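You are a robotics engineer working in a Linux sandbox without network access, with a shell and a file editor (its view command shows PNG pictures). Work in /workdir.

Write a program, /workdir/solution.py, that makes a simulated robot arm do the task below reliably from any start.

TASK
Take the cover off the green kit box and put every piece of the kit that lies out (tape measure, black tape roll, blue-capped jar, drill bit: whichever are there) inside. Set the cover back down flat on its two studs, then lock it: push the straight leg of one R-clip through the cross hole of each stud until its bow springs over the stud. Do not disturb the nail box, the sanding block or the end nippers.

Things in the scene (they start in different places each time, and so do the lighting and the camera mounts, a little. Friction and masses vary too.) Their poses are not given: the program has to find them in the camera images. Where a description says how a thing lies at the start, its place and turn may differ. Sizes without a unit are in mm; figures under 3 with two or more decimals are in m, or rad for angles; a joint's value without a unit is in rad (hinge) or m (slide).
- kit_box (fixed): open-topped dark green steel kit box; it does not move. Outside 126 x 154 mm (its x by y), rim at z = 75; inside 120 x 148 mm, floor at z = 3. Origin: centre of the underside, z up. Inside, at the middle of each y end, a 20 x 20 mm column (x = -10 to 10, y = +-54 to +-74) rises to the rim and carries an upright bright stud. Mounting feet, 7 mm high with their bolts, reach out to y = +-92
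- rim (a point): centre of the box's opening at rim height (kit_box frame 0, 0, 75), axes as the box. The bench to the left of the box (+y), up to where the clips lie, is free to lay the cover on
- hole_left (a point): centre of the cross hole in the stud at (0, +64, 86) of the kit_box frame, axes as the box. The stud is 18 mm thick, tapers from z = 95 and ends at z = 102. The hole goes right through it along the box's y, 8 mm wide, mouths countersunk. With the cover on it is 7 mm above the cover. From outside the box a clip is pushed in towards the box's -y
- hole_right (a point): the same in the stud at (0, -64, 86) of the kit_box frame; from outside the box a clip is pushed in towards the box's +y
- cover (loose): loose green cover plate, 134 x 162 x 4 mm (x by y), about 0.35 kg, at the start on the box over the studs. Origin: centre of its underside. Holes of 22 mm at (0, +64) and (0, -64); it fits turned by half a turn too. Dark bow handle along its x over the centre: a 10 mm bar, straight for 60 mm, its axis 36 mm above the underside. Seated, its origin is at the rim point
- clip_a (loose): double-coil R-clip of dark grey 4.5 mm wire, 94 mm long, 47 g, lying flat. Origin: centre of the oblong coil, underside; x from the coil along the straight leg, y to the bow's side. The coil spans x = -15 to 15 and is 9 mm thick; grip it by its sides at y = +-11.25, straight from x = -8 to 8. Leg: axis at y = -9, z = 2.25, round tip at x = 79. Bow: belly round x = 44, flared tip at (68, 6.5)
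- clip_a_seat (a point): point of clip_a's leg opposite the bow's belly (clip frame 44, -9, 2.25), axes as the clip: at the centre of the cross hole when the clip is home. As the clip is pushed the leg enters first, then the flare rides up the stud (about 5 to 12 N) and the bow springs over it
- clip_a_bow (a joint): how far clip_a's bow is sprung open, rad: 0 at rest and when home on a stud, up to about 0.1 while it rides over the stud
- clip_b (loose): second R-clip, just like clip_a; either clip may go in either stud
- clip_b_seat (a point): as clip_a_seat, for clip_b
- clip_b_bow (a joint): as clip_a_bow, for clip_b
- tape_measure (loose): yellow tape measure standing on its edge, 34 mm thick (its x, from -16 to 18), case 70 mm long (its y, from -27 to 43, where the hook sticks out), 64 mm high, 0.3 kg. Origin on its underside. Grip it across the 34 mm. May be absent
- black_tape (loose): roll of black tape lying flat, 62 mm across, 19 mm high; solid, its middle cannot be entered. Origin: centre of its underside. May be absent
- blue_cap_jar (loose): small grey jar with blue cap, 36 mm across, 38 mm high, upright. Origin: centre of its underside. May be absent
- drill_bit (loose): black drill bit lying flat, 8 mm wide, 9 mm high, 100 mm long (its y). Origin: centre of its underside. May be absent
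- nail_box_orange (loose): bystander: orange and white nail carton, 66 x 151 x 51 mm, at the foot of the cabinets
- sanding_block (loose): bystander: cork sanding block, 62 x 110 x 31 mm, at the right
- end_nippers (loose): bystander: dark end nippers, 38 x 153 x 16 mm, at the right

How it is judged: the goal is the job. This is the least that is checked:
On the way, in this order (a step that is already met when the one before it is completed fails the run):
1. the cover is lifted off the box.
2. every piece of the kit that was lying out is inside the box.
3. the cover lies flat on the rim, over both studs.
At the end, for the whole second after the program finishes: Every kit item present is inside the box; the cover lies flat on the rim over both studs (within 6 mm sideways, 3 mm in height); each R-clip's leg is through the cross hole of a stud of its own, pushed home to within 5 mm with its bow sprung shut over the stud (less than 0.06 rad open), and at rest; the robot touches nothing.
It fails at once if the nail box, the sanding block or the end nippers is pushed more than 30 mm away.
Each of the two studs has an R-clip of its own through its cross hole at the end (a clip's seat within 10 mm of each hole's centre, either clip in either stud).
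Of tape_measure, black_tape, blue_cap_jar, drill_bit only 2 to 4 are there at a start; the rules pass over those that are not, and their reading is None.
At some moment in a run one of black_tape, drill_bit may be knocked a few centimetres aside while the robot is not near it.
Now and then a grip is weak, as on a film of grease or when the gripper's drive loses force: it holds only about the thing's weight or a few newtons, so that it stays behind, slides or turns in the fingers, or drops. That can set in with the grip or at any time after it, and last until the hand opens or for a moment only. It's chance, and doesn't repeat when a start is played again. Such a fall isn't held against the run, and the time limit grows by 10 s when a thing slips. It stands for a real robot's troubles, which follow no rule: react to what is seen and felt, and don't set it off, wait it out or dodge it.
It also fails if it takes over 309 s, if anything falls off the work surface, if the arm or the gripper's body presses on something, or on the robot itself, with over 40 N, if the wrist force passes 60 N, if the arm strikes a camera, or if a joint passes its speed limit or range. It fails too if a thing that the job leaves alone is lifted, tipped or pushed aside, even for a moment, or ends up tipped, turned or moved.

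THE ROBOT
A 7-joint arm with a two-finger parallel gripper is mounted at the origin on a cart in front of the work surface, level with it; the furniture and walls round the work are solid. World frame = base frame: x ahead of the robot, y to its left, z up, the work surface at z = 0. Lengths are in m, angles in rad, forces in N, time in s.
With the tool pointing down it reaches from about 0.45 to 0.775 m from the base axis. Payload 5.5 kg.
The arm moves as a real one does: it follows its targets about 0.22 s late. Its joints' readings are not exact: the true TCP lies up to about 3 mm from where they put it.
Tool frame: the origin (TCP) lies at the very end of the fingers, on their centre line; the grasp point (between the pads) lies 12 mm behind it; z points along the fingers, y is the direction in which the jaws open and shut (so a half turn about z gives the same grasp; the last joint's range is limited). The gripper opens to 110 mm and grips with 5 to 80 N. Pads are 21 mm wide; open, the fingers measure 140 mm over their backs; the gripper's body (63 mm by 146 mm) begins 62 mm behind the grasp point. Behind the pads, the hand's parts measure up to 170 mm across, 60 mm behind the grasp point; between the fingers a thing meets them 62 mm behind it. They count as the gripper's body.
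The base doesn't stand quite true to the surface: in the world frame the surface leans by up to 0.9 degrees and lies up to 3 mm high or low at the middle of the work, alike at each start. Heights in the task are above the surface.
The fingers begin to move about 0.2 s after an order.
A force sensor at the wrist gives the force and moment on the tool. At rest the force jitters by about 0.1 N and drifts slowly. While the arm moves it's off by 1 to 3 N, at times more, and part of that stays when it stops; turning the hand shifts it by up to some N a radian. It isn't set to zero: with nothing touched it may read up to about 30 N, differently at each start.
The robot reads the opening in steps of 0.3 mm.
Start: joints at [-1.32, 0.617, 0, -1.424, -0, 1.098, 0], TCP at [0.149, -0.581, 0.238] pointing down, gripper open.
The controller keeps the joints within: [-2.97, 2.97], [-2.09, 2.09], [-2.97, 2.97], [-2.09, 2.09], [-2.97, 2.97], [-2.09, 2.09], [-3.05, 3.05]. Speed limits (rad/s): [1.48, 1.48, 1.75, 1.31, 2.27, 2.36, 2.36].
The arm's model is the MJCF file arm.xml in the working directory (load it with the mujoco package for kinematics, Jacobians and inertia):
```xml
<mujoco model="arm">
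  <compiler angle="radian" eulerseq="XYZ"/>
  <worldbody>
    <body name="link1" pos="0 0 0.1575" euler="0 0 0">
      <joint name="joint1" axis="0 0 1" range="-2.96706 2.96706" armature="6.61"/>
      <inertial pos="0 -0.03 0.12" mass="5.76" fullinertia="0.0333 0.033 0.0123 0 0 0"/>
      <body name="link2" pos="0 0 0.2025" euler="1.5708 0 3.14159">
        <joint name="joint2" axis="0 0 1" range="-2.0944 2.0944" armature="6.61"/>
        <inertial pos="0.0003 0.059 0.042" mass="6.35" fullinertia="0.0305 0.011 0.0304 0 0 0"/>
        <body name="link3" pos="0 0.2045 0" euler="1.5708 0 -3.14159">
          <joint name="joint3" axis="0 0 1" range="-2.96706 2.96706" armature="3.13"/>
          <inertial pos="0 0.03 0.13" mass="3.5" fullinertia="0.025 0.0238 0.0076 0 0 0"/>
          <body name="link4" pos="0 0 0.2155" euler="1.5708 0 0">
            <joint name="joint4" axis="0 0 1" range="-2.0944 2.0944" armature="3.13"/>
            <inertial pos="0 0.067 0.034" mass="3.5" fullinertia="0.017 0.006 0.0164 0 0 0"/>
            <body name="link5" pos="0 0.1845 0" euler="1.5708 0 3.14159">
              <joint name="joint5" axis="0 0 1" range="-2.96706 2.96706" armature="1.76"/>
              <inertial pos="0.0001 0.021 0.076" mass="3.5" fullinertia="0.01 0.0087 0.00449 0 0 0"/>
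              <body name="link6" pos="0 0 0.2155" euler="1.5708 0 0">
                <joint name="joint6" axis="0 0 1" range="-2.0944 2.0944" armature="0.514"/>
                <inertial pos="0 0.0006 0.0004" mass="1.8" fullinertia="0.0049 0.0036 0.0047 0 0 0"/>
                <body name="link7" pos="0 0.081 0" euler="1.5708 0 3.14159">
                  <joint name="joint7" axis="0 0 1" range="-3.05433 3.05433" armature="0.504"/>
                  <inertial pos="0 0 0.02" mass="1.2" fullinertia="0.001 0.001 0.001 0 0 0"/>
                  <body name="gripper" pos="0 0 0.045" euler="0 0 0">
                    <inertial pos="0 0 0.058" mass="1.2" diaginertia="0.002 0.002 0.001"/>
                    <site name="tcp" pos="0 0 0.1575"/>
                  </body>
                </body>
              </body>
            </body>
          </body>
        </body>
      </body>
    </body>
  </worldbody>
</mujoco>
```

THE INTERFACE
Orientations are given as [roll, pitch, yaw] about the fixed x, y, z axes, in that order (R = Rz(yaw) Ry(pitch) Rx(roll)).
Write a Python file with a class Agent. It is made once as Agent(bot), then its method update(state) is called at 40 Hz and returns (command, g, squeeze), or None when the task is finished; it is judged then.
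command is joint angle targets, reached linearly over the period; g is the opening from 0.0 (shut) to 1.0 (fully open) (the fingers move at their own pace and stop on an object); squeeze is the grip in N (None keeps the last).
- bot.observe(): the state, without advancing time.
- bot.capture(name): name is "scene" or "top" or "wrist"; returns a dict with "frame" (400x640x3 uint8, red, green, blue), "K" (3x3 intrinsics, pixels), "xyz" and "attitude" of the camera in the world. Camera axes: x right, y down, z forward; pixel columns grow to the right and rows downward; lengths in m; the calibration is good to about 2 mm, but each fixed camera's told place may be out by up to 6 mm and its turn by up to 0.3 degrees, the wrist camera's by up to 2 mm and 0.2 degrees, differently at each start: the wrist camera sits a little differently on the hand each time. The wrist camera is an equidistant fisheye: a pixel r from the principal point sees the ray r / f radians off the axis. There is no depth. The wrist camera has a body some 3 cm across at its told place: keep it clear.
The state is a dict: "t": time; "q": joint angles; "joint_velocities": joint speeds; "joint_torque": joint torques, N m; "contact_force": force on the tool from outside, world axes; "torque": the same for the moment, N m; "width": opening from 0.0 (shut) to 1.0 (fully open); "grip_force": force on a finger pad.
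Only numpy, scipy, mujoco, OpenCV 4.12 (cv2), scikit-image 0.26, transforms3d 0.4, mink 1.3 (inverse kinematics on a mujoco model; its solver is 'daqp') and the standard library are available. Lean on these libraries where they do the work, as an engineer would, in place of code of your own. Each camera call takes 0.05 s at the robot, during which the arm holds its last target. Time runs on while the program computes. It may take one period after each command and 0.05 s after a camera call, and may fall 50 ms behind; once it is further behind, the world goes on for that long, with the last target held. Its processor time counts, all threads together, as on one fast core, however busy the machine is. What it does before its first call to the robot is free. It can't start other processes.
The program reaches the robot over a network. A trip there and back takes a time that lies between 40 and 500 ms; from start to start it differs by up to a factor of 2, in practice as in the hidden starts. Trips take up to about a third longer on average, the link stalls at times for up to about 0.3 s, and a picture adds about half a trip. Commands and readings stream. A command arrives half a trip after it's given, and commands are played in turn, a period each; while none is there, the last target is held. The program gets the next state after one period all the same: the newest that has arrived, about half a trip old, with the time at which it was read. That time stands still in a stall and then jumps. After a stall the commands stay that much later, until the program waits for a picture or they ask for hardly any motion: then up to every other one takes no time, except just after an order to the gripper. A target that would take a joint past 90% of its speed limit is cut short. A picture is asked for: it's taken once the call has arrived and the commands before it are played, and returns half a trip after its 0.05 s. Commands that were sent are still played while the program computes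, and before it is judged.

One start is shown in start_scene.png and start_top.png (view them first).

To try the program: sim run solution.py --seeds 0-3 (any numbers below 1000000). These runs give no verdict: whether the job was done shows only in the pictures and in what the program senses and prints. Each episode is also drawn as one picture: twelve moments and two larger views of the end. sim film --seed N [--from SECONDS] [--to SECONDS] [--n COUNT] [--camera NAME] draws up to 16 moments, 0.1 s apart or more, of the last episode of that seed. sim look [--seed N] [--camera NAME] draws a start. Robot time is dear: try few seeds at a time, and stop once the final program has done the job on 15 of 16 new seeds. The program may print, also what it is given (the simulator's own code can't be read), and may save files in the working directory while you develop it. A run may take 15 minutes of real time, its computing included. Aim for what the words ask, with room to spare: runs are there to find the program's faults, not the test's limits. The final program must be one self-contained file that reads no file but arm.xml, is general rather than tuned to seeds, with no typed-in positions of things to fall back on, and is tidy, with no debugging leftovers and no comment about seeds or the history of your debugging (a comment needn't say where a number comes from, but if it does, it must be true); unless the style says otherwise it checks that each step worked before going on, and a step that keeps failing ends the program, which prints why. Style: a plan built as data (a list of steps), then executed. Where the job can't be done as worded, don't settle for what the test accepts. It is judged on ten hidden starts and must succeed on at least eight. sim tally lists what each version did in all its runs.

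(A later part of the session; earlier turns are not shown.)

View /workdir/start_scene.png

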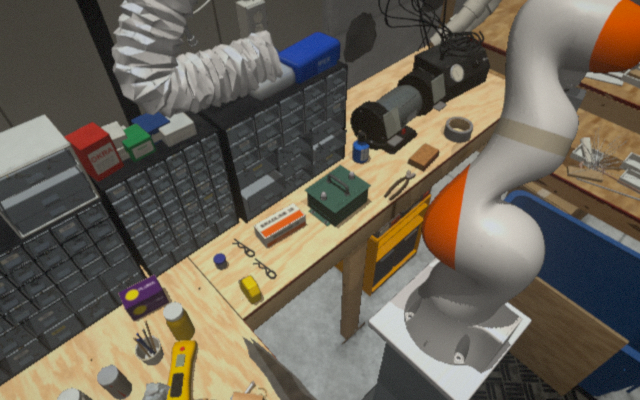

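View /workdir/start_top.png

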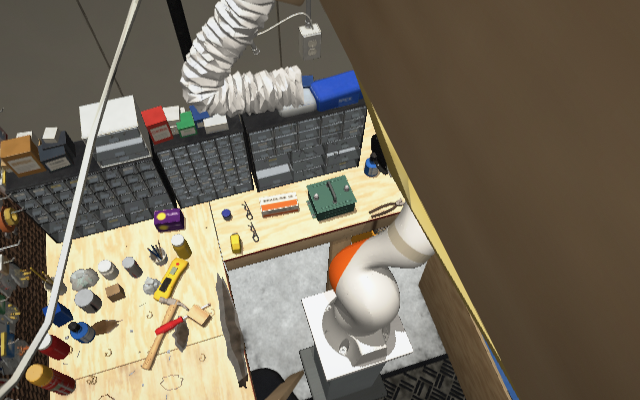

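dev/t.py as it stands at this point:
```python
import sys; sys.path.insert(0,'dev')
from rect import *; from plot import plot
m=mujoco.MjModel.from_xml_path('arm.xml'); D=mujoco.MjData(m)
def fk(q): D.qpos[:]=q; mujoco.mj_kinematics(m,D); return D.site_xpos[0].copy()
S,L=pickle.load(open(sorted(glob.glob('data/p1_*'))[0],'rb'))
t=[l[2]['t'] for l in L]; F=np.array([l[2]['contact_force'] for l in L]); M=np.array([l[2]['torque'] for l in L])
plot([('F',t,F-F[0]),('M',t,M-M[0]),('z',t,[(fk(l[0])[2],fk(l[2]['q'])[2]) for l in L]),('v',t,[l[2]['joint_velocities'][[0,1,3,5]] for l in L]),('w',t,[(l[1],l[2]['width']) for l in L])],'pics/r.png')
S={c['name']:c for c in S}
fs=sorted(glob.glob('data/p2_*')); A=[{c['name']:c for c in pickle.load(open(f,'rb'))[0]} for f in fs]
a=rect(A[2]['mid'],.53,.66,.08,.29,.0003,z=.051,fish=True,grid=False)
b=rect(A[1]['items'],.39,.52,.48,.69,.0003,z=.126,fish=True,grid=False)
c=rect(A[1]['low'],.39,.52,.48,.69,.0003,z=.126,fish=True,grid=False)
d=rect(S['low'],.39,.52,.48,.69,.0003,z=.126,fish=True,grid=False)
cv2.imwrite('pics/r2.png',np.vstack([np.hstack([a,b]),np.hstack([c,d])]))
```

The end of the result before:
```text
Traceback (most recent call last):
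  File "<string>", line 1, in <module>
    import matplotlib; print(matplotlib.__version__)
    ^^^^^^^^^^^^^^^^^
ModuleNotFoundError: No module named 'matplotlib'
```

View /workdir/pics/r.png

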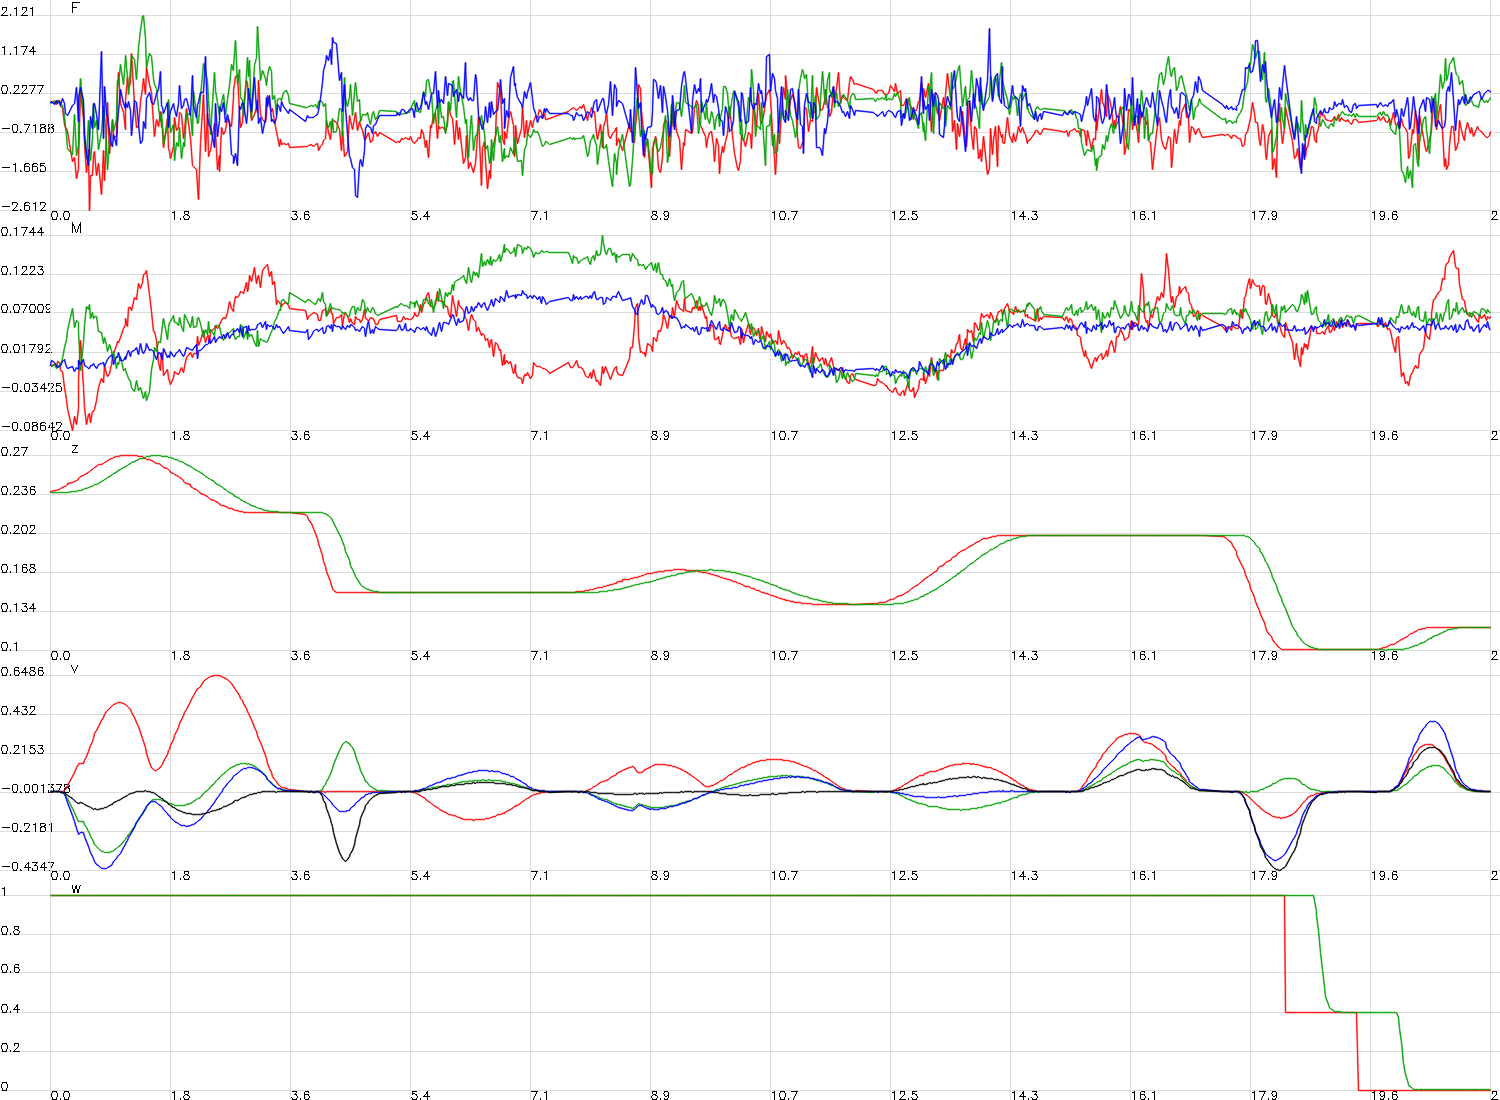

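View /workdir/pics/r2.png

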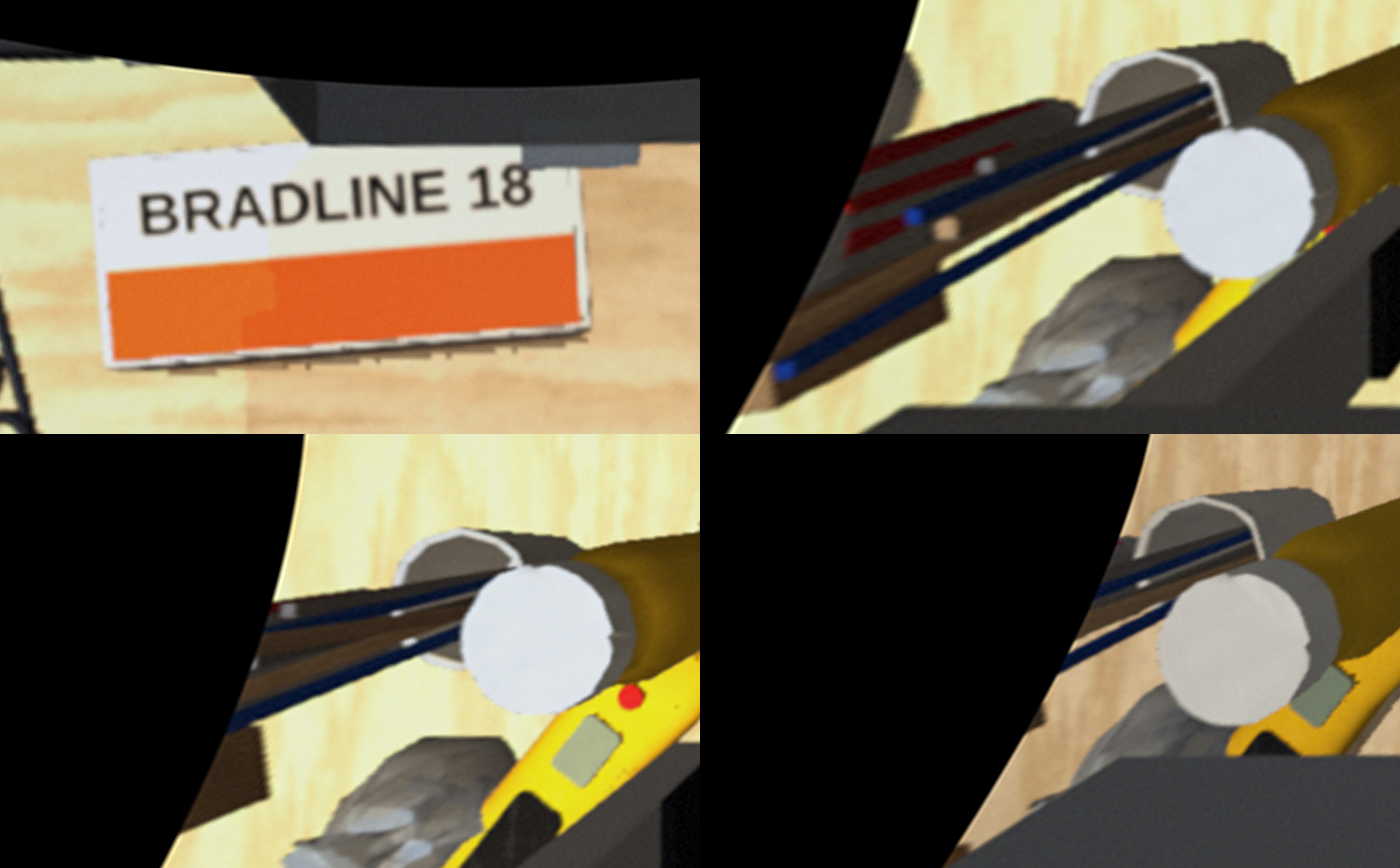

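```bash
cd /workdir; cat > dev/p1_head.py <<'E'
"""Pack the kit box, put its cover back on and lock it with two R-clips.

Things are found by fitting their outlines to the wrist camera's pictures. Grasps and
resting places are chosen on a height map. PLAN lists the steps; each one checks its own
result and is tried again when it fails.
"""
import itertools
from dataclasses import dataclass, field, replace
from functools import cached_property

import cv2
import mink
import mujoco
import numpy as np
from scipy import ndimage
from scipy.spatial.transform import Rotation

cv2.setNumThreads(1)

MM = 1e-3
DEG = np.pi / 180
PERIOD = 0.025


class StepFailed(Exception):
    """A step did not do what it should have."""


# ---------------------------------------------------------------- geometry

def frame(xyz=(0, 0, 0), yaw=0.0, pitch=0.0, roll=0.0):
    """A 4 x 4 pose."""
    pose = np.eye(4)
    pose[:3, :3] = Rotation.from_euler('xyz', [roll, pitch, yaw]).as_matrix()
    pose[:3, 3] = xyz
    return pose


def apply(pose, points):
    return np.asarray(points, float) @ pose[:3, :3].T + pose[:3, 3]


def heading(pose):
    return np.arctan2(pose[1, 0], pose[0, 0])


def tilt(pose):
    return np.arccos(np.clip(pose[2, 2], -1, 1))


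def wrap(angle, period=2 * np.pi):
    return (angle + period / 2) % period - period / 2


def ramp(value, zero, one):
    return np.clip((value - zero) / (one - zero), 0, 1)


def block(x, y, z):
    """Corners of a box, from three pairs of limits in mm."""
    return np.array(list(itertools.product(x, y, z))) * MM


def post(rings, x=0.0, y=0.0, sides=24):
    """Corners of an upright round body, from (radius, height) pairs in mm."""
    angles = np.arange(sides) * 2 * np.pi / sides
    return np.array([(x + r * np.cos(a), y + r * np.sin(a), z) for r, z in rings for a in angles]) * MM


def wire(path, radius):
    """Convex pieces of a round wire along a path, in mm."""
    ball = post([(radius * np.cos(a), radius * np.sin(a)) for a in np.array([-60, -25, 0, 25, 60]) * DEG], sides=10)
    path = np.array(path) * MM
    return [np.vstack([a + ball, b + ball]) for a, b in zip(path, path[1:])]


E
cat > dev/p2_models.py <<'E'
# ---------------------------------------------------------------- the things

@dataclass(frozen=True, eq=False)
class Shape:
    """A thing in one way of lying: convex parts in a frame on its underside, z up."""
    name: str
    colour: str                 # the View.cue that it shows up in
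    parts: list
    period: float = 2 * np.pi   # turn about z after which it looks the same; 0: any turn
    hollow: float = 0.0         # radius of a core that does not show its colour
    grip_width: float = 0.0     # the jaws shut along y
    grip_heights: tuple = ()    # of the finger tips, the best first
    grip_shifts: tuple = (0.0,)  # along x, the best first
    squeeze: float = 30.0

    @cached_property
    def corners(self):
        return np.vstack(self.parts)

    @cached_property
    def height(self):
        return self.corners[:, 2].max()


def laid(shape, pose, **changes):
    """The same thing turned by `pose`, resting on z = 0."""
    parts = [apply(pose, part) for part in shape.parts]
    lowest = min(part[:, 2].min() for part in parts)
    return replace(shape, parts=[part - (0, 0, lowest) for part in parts], **changes)


def clip_parts():
    turn = [(-8, -9), (8, -9), (11.5, -5.5), (12.75, 0), (11.5, 5.5), (8, 9),
            (-8, 9), (-11.5, 5.5), (-12.75, 0), (-11.5, -5.5), (-8, -9)]
    bow = [(8, 9), (13, 7.5), (27, -2), (32, -3.3), (35, -2.5), (39, 1.8), (44, 3.2),
           (49, 1.8), (55.5, -3.8), (68, 6.5)]
    return (wire([(-8, -9, 2.25), (76.75, -9, 2.25)], 2.25)
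            + wire([(x, y, 2.25) for x, y in bow], 2.25)
            + [np.vstack([part, part + (0, 0, 4.5 * MM)]) for part in wire([(x, y, 2.25) for x, y in turn], 2.25)])


def tape_measure_parts():
    """Case and hook; here x runs along the case, from its middle towards the hook."""
    side = np.array([(-35, 8), (-27, 0), (35, 0), (35, 40), (14, 64), (-20, 64), (-35, 48)])
    inset = (0, 32) + (side - (0, 32)) * 0.9
    case = [(x, y, z) for outline, half in ((side, 13), (inset, 17)) for x, z in outline for y in (-half, half)]
    return [np.array(case) * MM, block((35, 53), (-11, 11), (0, 8))]


TAPE_MEASURE = Shape('tape measure', 'yellow', tape_measure_parts(), grip_width=34 * MM,
                     grip_heights=(30 * MM, 38 * MM, 46 * MM),
                     grip_shifts=(0.0, -6 * MM, -12 * MM, 8 * MM), squeeze=40.0)
TAPE_ROLL = Shape('tape roll', 'dark', [post([(31, 0), (31, 19)])], period=0, hollow=20 * MM,
                  grip_width=62 * MM, grip_heights=(5 * MM, 9 * MM))
JAR = Shape('jar', 'jar', [post([(17, 0), (18, 28), (18, 38)])], period=0,
            grip_width=36 * MM, grip_heights=(12 * MM, 20 * MM, 26 * MM))
DRILL_BIT = Shape('drill bit', 'dark', wire([(-46, 0, 4.5), (46, 0, 4.5)], 4), period=np.pi,
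                  grip_width=8 * MM, grip_heights=(2 * MM,),
                  grip_shifts=(0.0, -12 * MM, 12 * MM, -24 * MM, 24 * MM))
CLIP = Shape('clip', 'dark', clip_parts(), grip_width=22.5 * MM, grip_heights=(1 * MM,), squeeze=70.0)
COVER = Shape('cover', 'green', [block((-67, 67), (-81, 81), (0, 4))], period=np.pi,
              grip_width=10 * MM, grip_heights=(22 * MM,), squeeze=60.0)
HANDLE = block((-42, 42), (-6, 6), (4, 41))
STRIPE = Shape('nail box', 'orange', [block((-14, 14), (-72.5, 72.5), (51, 51.1))], period=np.pi)
NAIL_BOX = block((-17, 50), (-76, 76), (0, 51))     # round its orange stripe
STUDS = {side: Shape('stud', 'steel', [post([(9, 79), (9, 95), (5, 102)], y=side * 64)]) for side in (1, -1)}

E
cat > dev/p3_vision.py <<'E'
# ---------------------------------------------------------------- vision

def hand_parts(width):
    """The hand as convex parts in the tool frame, open by `width`."""
    half = width / 2 / MM
    fingers = [block((-10.5, 10.5), (s * half, s * (half + 15)), (-74, 0)) for s in (1, -1)]
    slides = block((-15, 15), (-half - 30, half + 30), (-90, -72))
    return fingers + [slides, block((-31.5, 31.5), (-73, 73), (-160, -74))]


class View:
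    """A wrist picture, undistorted, with the places of the camera and the hand."""
    K = np.array([[400.0, 0, 500], [0, 400, 290], [0, 0, 1]])
    SIZE = (1000, 520)

    def __init__(self, shot, tool, width, mount_error):
        maps = cv2.fisheye.initUndistortRectifyMap(shot['K'], np.zeros(4), np.eye(3), self.K, self.SIZE, cv2.CV_32FC1)
        self.image = cv2.remap(shot['frame'].astype(np.float32), *maps, cv2.INTER_CUBIC).clip(0)
        self.filled = cv2.remap(np.ones(shot['frame'].shape[:2], np.float32), *maps, cv2.INTER_LINEAR) > 0.99
        self.axes = Rotation.from_euler('xyz', shot['attitude']).as_matrix()
        self.centre = shot['xyz'] + tool[:3, :3] @ mount_error
        self.tool, self.width = tool, width
        self.clear = self.filled.copy()
        self.hide([apply(tool, part.clip(min=(-1, -1, -0.1))) for part in hand_parts(width)])
        self.cues = {}

    def project(self, points):
        rays = (points - self.centre) @ self.axes @ self.K.T
        return rays[..., :2] / np.maximum(rays[..., 2:], 1e-3)

    def paint(self, parts):
        """Mask of the pixels that convex parts cover."""
        return paint([self.project(part) for part in parts], self.SIZE)

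    def hide(self, parts):
        """Leave out of all fits the pixels that these parts cover."""
        self.clear &= cv2.dilate(self.paint(parts), np.ones((7, 7), np.uint8)) == 0

    def cue(self, colour):
        """How much each pixel looks like `colour`, 0 to 1, in light or shadow."""
        if colour not in self.cues:
            r, g, b = cv2.split(cv2.GaussianBlur(self.image, (0, 0), 0.8))

            def excess(p, q):
                return (p - q) / (p + q + 6)

            if colour == 'green':
                cue = ramp(excess(g, r), 0.06, 0.13) * ramp(excess(g, b), -0.04, 0.0)
            elif colour == 'yellow':
                cue = ramp(excess(g, b), 0.30, 0.45) * ramp(excess(r, g), 0.25, 0.18)
            elif colour == 'orange':
                cue = ramp(excess(r, g), 0.18, 0.28)
            elif colour == 'blue':
                cue = ramp(excess(b, np.maximum(r, g)), 0.08, 0.2)
            elif colour == 'grey':
                cue = ramp(excess(r, b), 0.18, 0.10) * (1 - self.cue('green'))
            elif colour == 'steel':
                cue = self.cue('grey') * ramp(r, 20, 35)
            elif colour == 'jar':
                cue = np.maximum(self.cue('blue'), self.cue('grey') * ramp(r, 170, 130))
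            else:
                around = cv2.morphologyEx(r, cv2.MORPH_CLOSE, np.ones((41, 41), np.uint8))
                cue = np.maximum(self.cue('grey') * ramp(r, 130, 90), ramp(r / (around + 1), 0.3, 0.2) * ramp(r, 60, 40))
                cue = cue * (1 - self.cue('green')) * (1 - self.cue('blue'))
            self.cues[colour] = cue.astype(np.float32)
        return self.cues[colour]


def paint(outlines, size):
    mask = np.zeros(size[::-1], np.uint8)
    for points in outlines:
        hull = cv2.convexHull(np.round(points.clip(-1e4, 1e4) * 16).astype(np.int32))
        cv2.fillConvexPoly(mask, hull, 1, shift=4)
    return mask


def sample(image, pixels):
    """Bilinear look-up at an (n, m, 2) array of pixels."""
    return cv2.remap(image, pixels.astype(np.float32), None, cv2.INTER_LINEAR)


def outline(view, parts):
    """Points on the silhouette of convex parts, and its outward normals in the picture."""
    points, normals = [], []
    for part in parts:
        pixels = view.project(part)
        start = cv2.convexHull(pixels.astype(np.float32), returnPoints=False)[:, 0]
        end = np.roll(start, -1)
        along = pixels[end] - pixels[start]
        length = np.hypot(*along.T) + 1e-9
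        reach = np.cumsum(length)
        steps = np.arange(1, min(reach[-1], 4000), 2.5)
        edge = np.searchsorted(reach, steps)
        share = 1 - (reach[edge] - steps) / length[edge]
        points.append(part[start[edge]] + share[:, None] * (part[end[edge]] - part[start[edge]]))
        normals.append((along[:, ::-1] * (1, -1) / length[:, None])[edge])
    points, normals = np.vstack(points), np.vstack(normals)
    free = (view.clear & (view.paint(parts) == 0)).astype(np.float32)
    keep = sample(free, (view.project(points) + 3 * normals)[:, None])[:, 0] > 0.99
    keep &= sample(view.clear.astype(np.float32), view.project(points)[:, None])[:, 0] > 0.99
    return points[keep], normals[keep]


def find_edges(view, colour, pixels, normals, reach):
    """Offsets along the normals to where `colour` ends, and how plain each such edge is."""
    offsets = np.arange(-reach - 2, reach + 2.1, 0.5)
    across = pixels[:, None] + offsets[None, :, None] * normals[:, None]
    cue = sample(view.cue(colour), across)
    drop = (cue[:, :-8] - cue[:, 8:]).clip(0)
    slope = np.linalg.norm(np.gradient(sample(view.image, across), axis=1), axis=2)[:, 4:-4]
    offsets = offsets[4:-4]
    best = np.argmax(drop * np.sqrt(slope) * (1 - 0.4 * np.abs(offsets) / reach), axis=1)
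    near = slope ** 2 * (np.abs(offsets - offsets[best, None]) < 1.6)
    return near @ offsets / (near.sum(1) + 1e-6), drop[np.arange(len(best)), best]


def fit(views, shape, pose, freedom, reaches=(10, 6, 4, 3, 3)):
    """Move `pose` until the shape's outline lies on the edges in the views.

    `freedom` says how far the pose may be out: three lengths, then three angles, in world axes.
    Returns the pose and the share of the visible outline that was found in place.
    """
    freedom = np.asarray(freedom, float)
    pose, moved, support = pose.copy(), np.zeros(6), 0.0
    for reach in reaches:
        rows, gaps, strengths = [], [], []
        for view in views:
            points, normals = outline(view, [apply(pose, part) for part in shape.parts])
            if len(points) < 10:
                continue
            pixels = view.project(points)
            gap, strength = find_edges(view, shape.colour, pixels, normals, reach)
            pull = np.stack([((view.project(points + 1e-5 * axis) - pixels) * normals).sum(1) / 1e-5
                             for axis in np.eye(3)], axis=1)
            rows.append(np.hstack([pull, np.cross(points - pose[:3, 3], pull)]) * freedom)
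            gaps.append(gap)
            strengths.append(strength)
        if not rows:
            return pose, 0.0
        rows, gaps, strengths = np.vstack(rows), np.hstack(gaps), np.hstack(strengths)
        step = np.zeros(6)
        for scale in (reach, reach / 2, reach / 4, reach / 4):
            weighted = rows.T * (0.2 * strengths ** 2 / (1 + ((gaps - rows @ step) / scale) ** 2))
            step = np.linalg.solve(weighted @ rows + np.eye(6), weighted @ gaps - moved)
        moved += step
        pose[:3, 3] += (step * freedom)[:3]
        pose[:3, :3] = Rotation.from_rotvec((step * freedom)[3:]).as_matrix() @ pose[:3, :3]
        support = np.mean((strengths > 0.3) & (np.abs(gaps - rows @ step) < 2))
    return pose, support


def search(view, shape, area, level, count=3):
    """The likeliest poses, resting at height `level`, within area = (x0, x1, y0, y1)."""
    cell = (1.5 if shape.height > 0.015 or shape is COVER else 1.0) * MM * (2 if shape is COVER else 1)
    plane = level + shape.height * (1 if shape is STRIPE else 0.5)
    middle = (shape.corners.min(0) + shape.corners.max(0)) / 2 * (1, 1, 0)
    half = int(np.linalg.norm((shape.corners - middle)[:, :2], axis=1).max() / cell + shape.height / cell / 2) + 6
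    xs = np.arange(area[0] - half * cell, area[1] + (half + 1) * cell, cell)
    ys = np.arange(area[2] - half * cell, area[3] + (half + 1) * cell, cell)
    pixels = view.project(np.stack(np.broadcast_arrays(xs[None], ys[:, None], plane), axis=2))
    seen = sample(np.where(view.clear, view.cue(shape.colour) - 0.5, 0).astype(np.float32), pixels)
    centre = np.array([np.mean(area[:2]), np.mean(area[2:]), level])

    def flatten(points):
        rays = points - view.centre
        onto = view.centre + rays * (plane - view.centre[2]) / rays[:, 2:]
        return (onto - centre)[:, :2] / cell + half

    found = []
    for yaw in np.arange(0, shape.period or 1e-3, 7.5 * DEG):
        pose = frame(centre, yaw) @ frame(-middle)
        size = (2 * half + 1,) * 2
        body = paint([flatten(apply(pose, part)) for part in shape.parts], size)
        halo = cv2.dilate(body, np.ones((7, 7), np.uint8)) - body
        if shape.hollow:
            body = body * (1 - paint([flatten(apply(pose, post([(shape.hollow / MM, shape.height / MM)])))], size))
        template = (body / body.sum() - halo / halo.sum()).astype(np.float32)
        _, score, _, (i, j) = cv2.minMaxLoc(cv2.matchTemplate(seen, template, cv2.TM_CCORR))
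        found.append((score, frame((xs[i + half], ys[j + half], level), yaw) @ frame(-middle)))
    return sorted(found, key=lambda pair: -pair[0])[:count]


E
cat > dev/lib.py <<'E'
import sys,glob,pickle,time
sys.path.insert(0,'dev')
exec(''.join(open('dev/%s.py'%n).read() for n in ('p1_head','p2_models','p3_vision')))
_m=mujoco.MjModel.from_xml_path('arm.xml'); _d=mujoco.MjData(_m)
def fk(q):
    _d.qpos[:]=q; mujoco.mj_kinematics(_m,_d); T=np.eye(4); T[:3,:3]=_d.site_xmat[0].reshape(3,3); T[:3,3]=_d.site_xpos[0]; return T
RUNS=[{c['name']:c for c in pickle.load(open(f,'rb'))[0]} for f in sorted(glob.glob('data/p[12]_*'))]
def V(c,e=np.zeros(3)): return View(c,fk(c['st']['q']),c['st']['width']*.11,e)
def draw(v,items,s=2):
    im=cv2.resize((255*(v.image.clip(0,255)/255)**.7).astype('u1')[...,::-1],None,fx=s,fy=s,interpolation=cv2.INTER_CUBIC)
    for sh,T in items:
        P,_=outline(v,[apply(T,p) for p in sh.parts])
        for u in (v.project(P)+.5)*s-.5: cv2.circle(im,(int(round(u[0])),int(round(u[1]))),1 if s>2 else 0,(0,0,255),-1)
    return im
def crop(v,sh,T,half=80,s=3):
    im=draw(v,[(sh,T)],s); u=(v.project(apply(T,(sh.corners.min(0)+sh.corners.max(0))/2))*s).astype(int)
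    return cv2.getRectSubPix(im,(2*half*s,2*half*s),(float(u[0]),float(u[1])))
def tile(ims,n,fn):
    ims=list(ims)
    while len(ims)%n: ims.append(0*ims[0])
    cv2.imwrite(fn,np.vstack([np.hstack(ims[i:i+n]) for i in range(0,len(ims),n)]))
def fmt(T): return '%s yaw %.2f rp %s'%((T[:3,3]*1e3).round(1),heading(T)/DEG,(Rotation.from_matrix(T[:3,:3]).as_euler('xyz')[:2]/DEG).round(2))
E
cat > dev/t.py <<'E'
exec(open('dev/lib.py').read())
ims=[]
for R in RUNS:
    v=V(R['items']); w=V(R['box'])
    ims+=[cv2.resize(np.dstack([v.cue('blue'),v.cue('yellow'),v.cue('dark')])*255*(.4+.6*v.clear[...,None]),None,fx=.6,fy=.6),cv2.resize(np.dstack([v.cue('jar'),v.cue('orange'),v.cue('jar')])*255,None,fx=.6,fy=.6),cv2.resize(np.dstack([w.cue('steel'),w.cue('green'),w.cue('orange')])*255,None,fx=.6,fy=.6)]
tile(ims,3,'pics/r.png')
for R in RUNS:
    for n in('box','boxlow'):
        v=V(R[n]); t=time.process_time()
        s,T=search(v,COVER,(.44,.58,-.15,.02),.075)[0]
        T,q=fit([v],COVER,T,[.01,.01,.005,.01,.01,.1]); print(n,round(s,2),round(q,2),fmt(T),round(time.process_time()-t,2))
E
python dev/t.py
```

View /workdir/pics/r.png

```text
box 0.84 0.99 [497.9 -91.1  80.2] yaw 167.30 rp [-0.27 -0.59] 0.17
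boxlow 0.74 0.98 [498.1 -91.1  78.6] yaw 167.39 rp [-0.31 -0.78] 0.17
box 0.8 0.93 [531.3 -37.8  79.7] yaw 0.93 rp [-0.12  0.27] 0.17
boxlow 0.78 0.8 [531.4 -37.5  78.2] yaw 0.87 rp [-0.18  0.28] 0.17
box 0.81 0.99 [495.6 -86.2  81.2] yaw 168.43 rp [-0.15 -0.64] 0.17
boxlow 0.77 0.99 [495.4 -86.1  80. ] yaw 168.47 rp [-0.21 -0.75] 0.17
box 0.87 0.99 [508.9 -69.2  78.7] yaw 166.38 rp [ 0.05 -0.55] 0.17
boxlow 0.87 0.99 [508.7 -69.   77.6] yaw 166.41 rp [ 0.05 -0.63] 0.17
box 0.82 0.99 [484.4 -58.   78.2] yaw 162.10 rp [ 0.04 -0.66] 0.17
boxlow 0.77 0.99 [484.3 -57.8  77. ] yaw 162.13 rp [ 0.1  -0.84] 0.17
box 0.87 0.99 [528.6 -60.4  79.5] yaw 165.25 rp [ 0.24 -0.42] 0.17
boxlow 0.83 0.99 [528.5 -60.1  78.3] yaw 165.28 rp [ 0.36 -0.51] 0.17
[ WARN:0@3.712] global loadsave.cpp:1063 imwrite_ Unsupported depth image for selected encoder is fallbacked to CV_8U.
```

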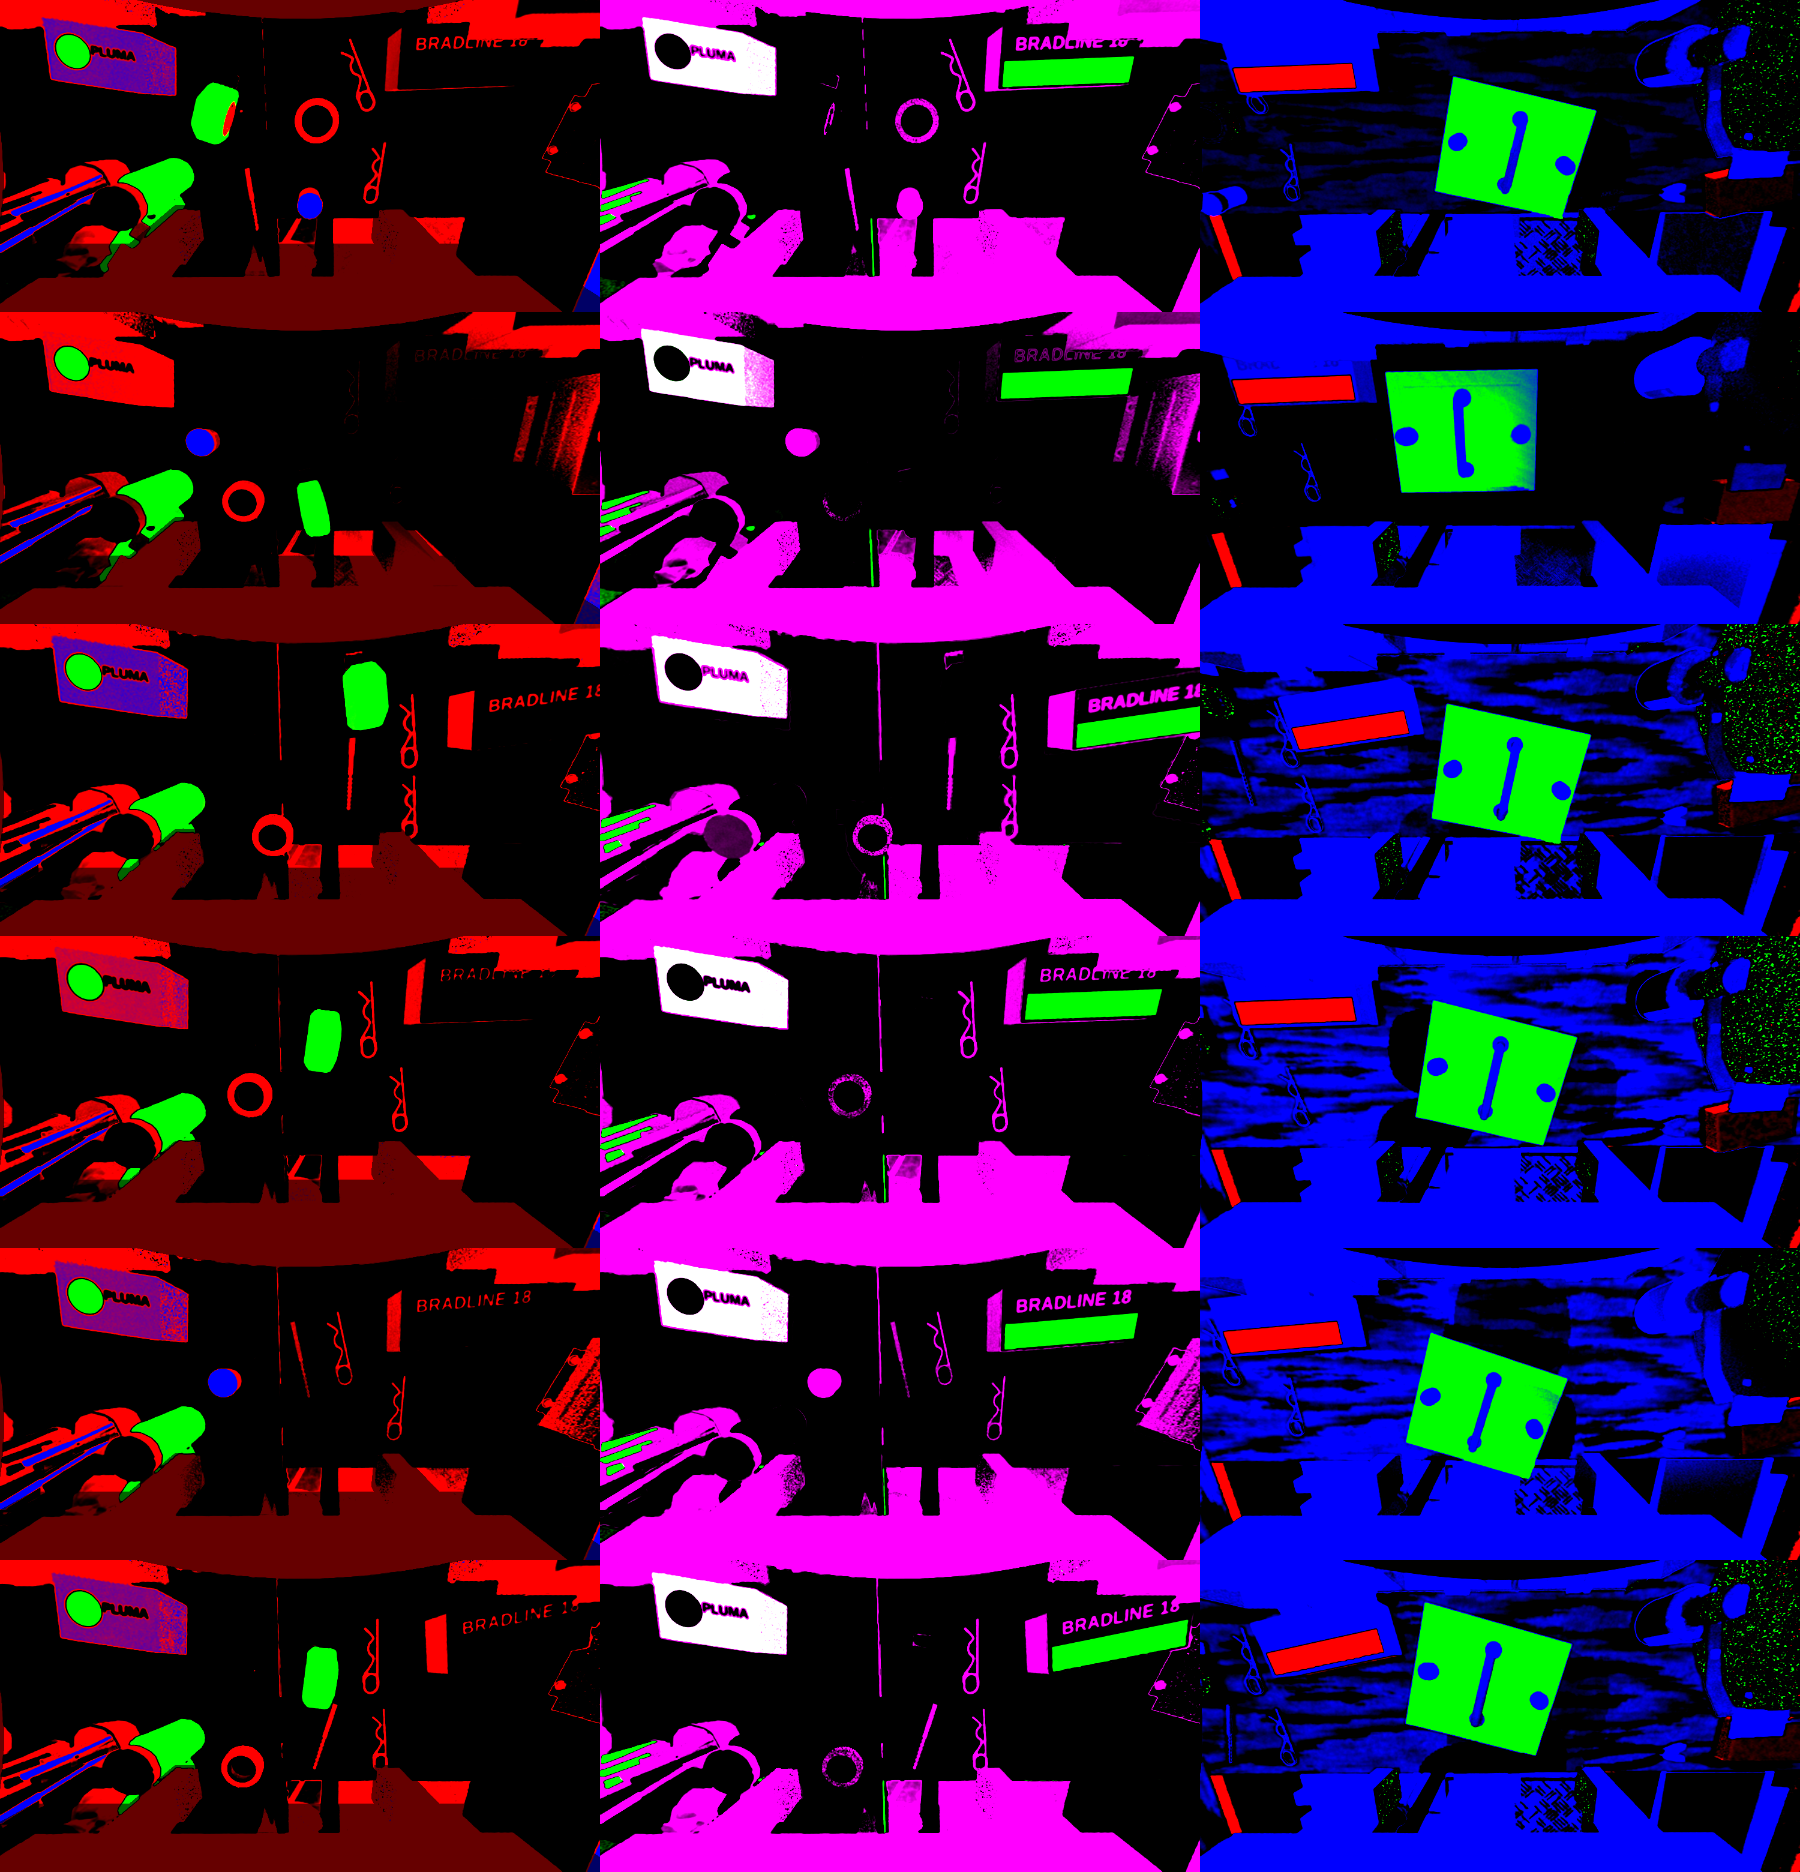

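```bash
cd /workdir; cat > dev/ba.py <<'E'
exec(open('dev/lib.py').read())
from scipy.optimize import least_squares
sift=cv2.SIFT_create(contrastThreshold=.015,enable_precise_upscale=True); bf=cv2.BFMatcher()
K=RUNS[0]['box']['K']
def rays(uv,c,p):
    x=(uv-K[:2,2]-p[1:3])/(K[0,0]*(1+p[0])); r=np.linalg.norm(x,axis=1,keepdims=True); th=r*(1+p[3]*r*r+p[4]*r**4)
    d=np.c_[x/r*np.sin(th),np.cos(th)]; R=Rotation.from_euler('xyz',c['attitude']).as_matrix()
    return d@(R@Rotation.from_rotvec(p[5:8]).as_matrix()).T, c['xyz']+R@p[8:11]
def epi(a,b,ua,ub,p):
    da,ca=rays(ua,a,p); db,cb=rays(ub,b,p); t=cb-ca; t/=np.linalg.norm(t)
    na=np.cross(t,da); nb=np.cross(t,db)
    return (na*db).sum(1)/np.sqrt((na**2).sum(1)+(nb**2).sum(1))*351
ALL=[]
for R in RUNS:
    F={}
    for n,c in R.items():
        m=np.zeros((400,640),'u1'); m[:245]=255
        F[n]=sift.detectAndCompute(cv2.cvtColor(c['frame'],cv2.COLOR_RGB2GRAY),m)
    pairs=[]
    for a,b in itertools.combinations(R,2):
        ms=[m for m,n in bf.knnMatch(F[a][1],F[b][1],k=2) if m.distance<.7*n.distance]
        if len(ms)<5: continue
        ua=np.array([F[a][0][m.queryIdx].pt for m in ms]); ub=np.array([F[b][0][m.trainIdx].pt for m in ms])
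        k=abs(epi(R[a],R[b],ua,ub,np.zeros(11)))<6
        if k.sum()>5: pairs.append((R[a],R[b],ua[k],ub[k]))
    ALL.append(pairs)
    sg=np.array([.05,8,8,.05,1e-4,.003,.003,.003,.001,.001,.001])
    f=lambda p:np.r_[np.concatenate([epi(*q,p*sg) for q in pairs])/.3,p]
    r=least_squares(f,np.zeros(11),loss='cauchy')
    print(sum(len(q[2]) for q in pairs),np.median(abs(f(0*sg)))*.3,np.median(abs(r.fun))*.3,(r.x*sg).round(4))
    print('   sd',(np.sqrt(np.diag(np.linalg.inv(r.jac.T@r.jac)))*sg).round(4))
E
python dev/ba.py
```

```text
1207 1.0064652334578743 0.14572176430244832 [-2.4000e-03 -3.5436e+00 -1.0508e+00  1.5000e-03 -0.0000e+00  3.5000e-03
 -1.1000e-02  1.0000e-02 -3.0000e-04 -2.0000e-04 -1.0000e-04]
   sd [1.200e-03 8.071e-01 3.022e-01 1.100e-03 1.000e-04 9.000e-04 2.300e-03
 2.000e-04 1.000e-04 3.000e-04 1.000e-03]
1453 1.1292952534865566 0.14330217488565386 [-1.6000e-03 -4.2375e+00 -3.8800e-01  1.0000e-03  0.0000e+00  1.5000e-03
 -1.4400e-02  9.6000e-03  1.6000e-03  1.0000e-04  0.0000e+00]
   sd [1.200e-03 7.675e-01 2.673e-01 1.000e-03 1.000e-04 8.000e-04 2.200e-03
 2.000e-04 2.000e-04 3.000e-04 1.000e-03]
1238 0.9262888416795777 0.14420113859202055 [ 6.000e-04  2.620e+00 -3.411e-01  1.000e-04  0.000e+00  2.600e-03
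  1.400e-03  9.600e-03  0.000e+00 -0.000e+00 -0.000e+00]
   sd [1.100e-03 8.531e-01 3.535e-01 1.000e-03 1.000e-04 1.000e-03 2.000e-03
 2.000e-04 1.000e-03 1.000e-03 1.000e-03]
504 0.5711350630017253 0.21704633587979147 [-1.1000e-03  3.1616e+00  4.5600e-02 -0.0000e+00  0.0000e+00 -1.0000e-03
  1.4000e-03  7.0000e-03 -0.0000e+00  0.0000e+00  0.0000e+00]
   sd [2.400e-03 1.265e+00 5.286e-01 2.100e-03 1.000e-04 1.600e-03 3.200e-03
 3.000e-04 1.000e-03 1.000e-03 1.000e-03]
655 0.9644614116067602 0.16182772156067354 [-2.0000e-04  1.5124e+00  3.8500e-01 -8.0000e-04  0.0000e+00 -1.0000e-04
 -1.6000e-03  1.0900e-02  0.0000e+00 -0.0000e+00  0.0000e+00]
   sd [1.500e-03 1.067e+00 4.523e-01 1.200e-03 1.000e-04 1.400e-03 2.700e-03
 3.000e-04 1.000e-03 1.000e-03 1.000e-03]
945 0.8430444287635591 0.14733170020373673 [-7.0000e-04  1.9001e+00  3.2250e-01 -1.0000e-03  0.0000e+00  1.0000e-03
 -3.0000e-03  1.0300e-02  0.0000e+00 -0.0000e+00 -0.0000e+00]
   sd [1.2000e-03 1.0744e+00 3.9280e-01 1.0000e-03 1.0000e-04 1.1000e-03
 2.7000e-03 2.0000e-04 1.0000e-03 1.0000e-03 1.0000e-03]
```

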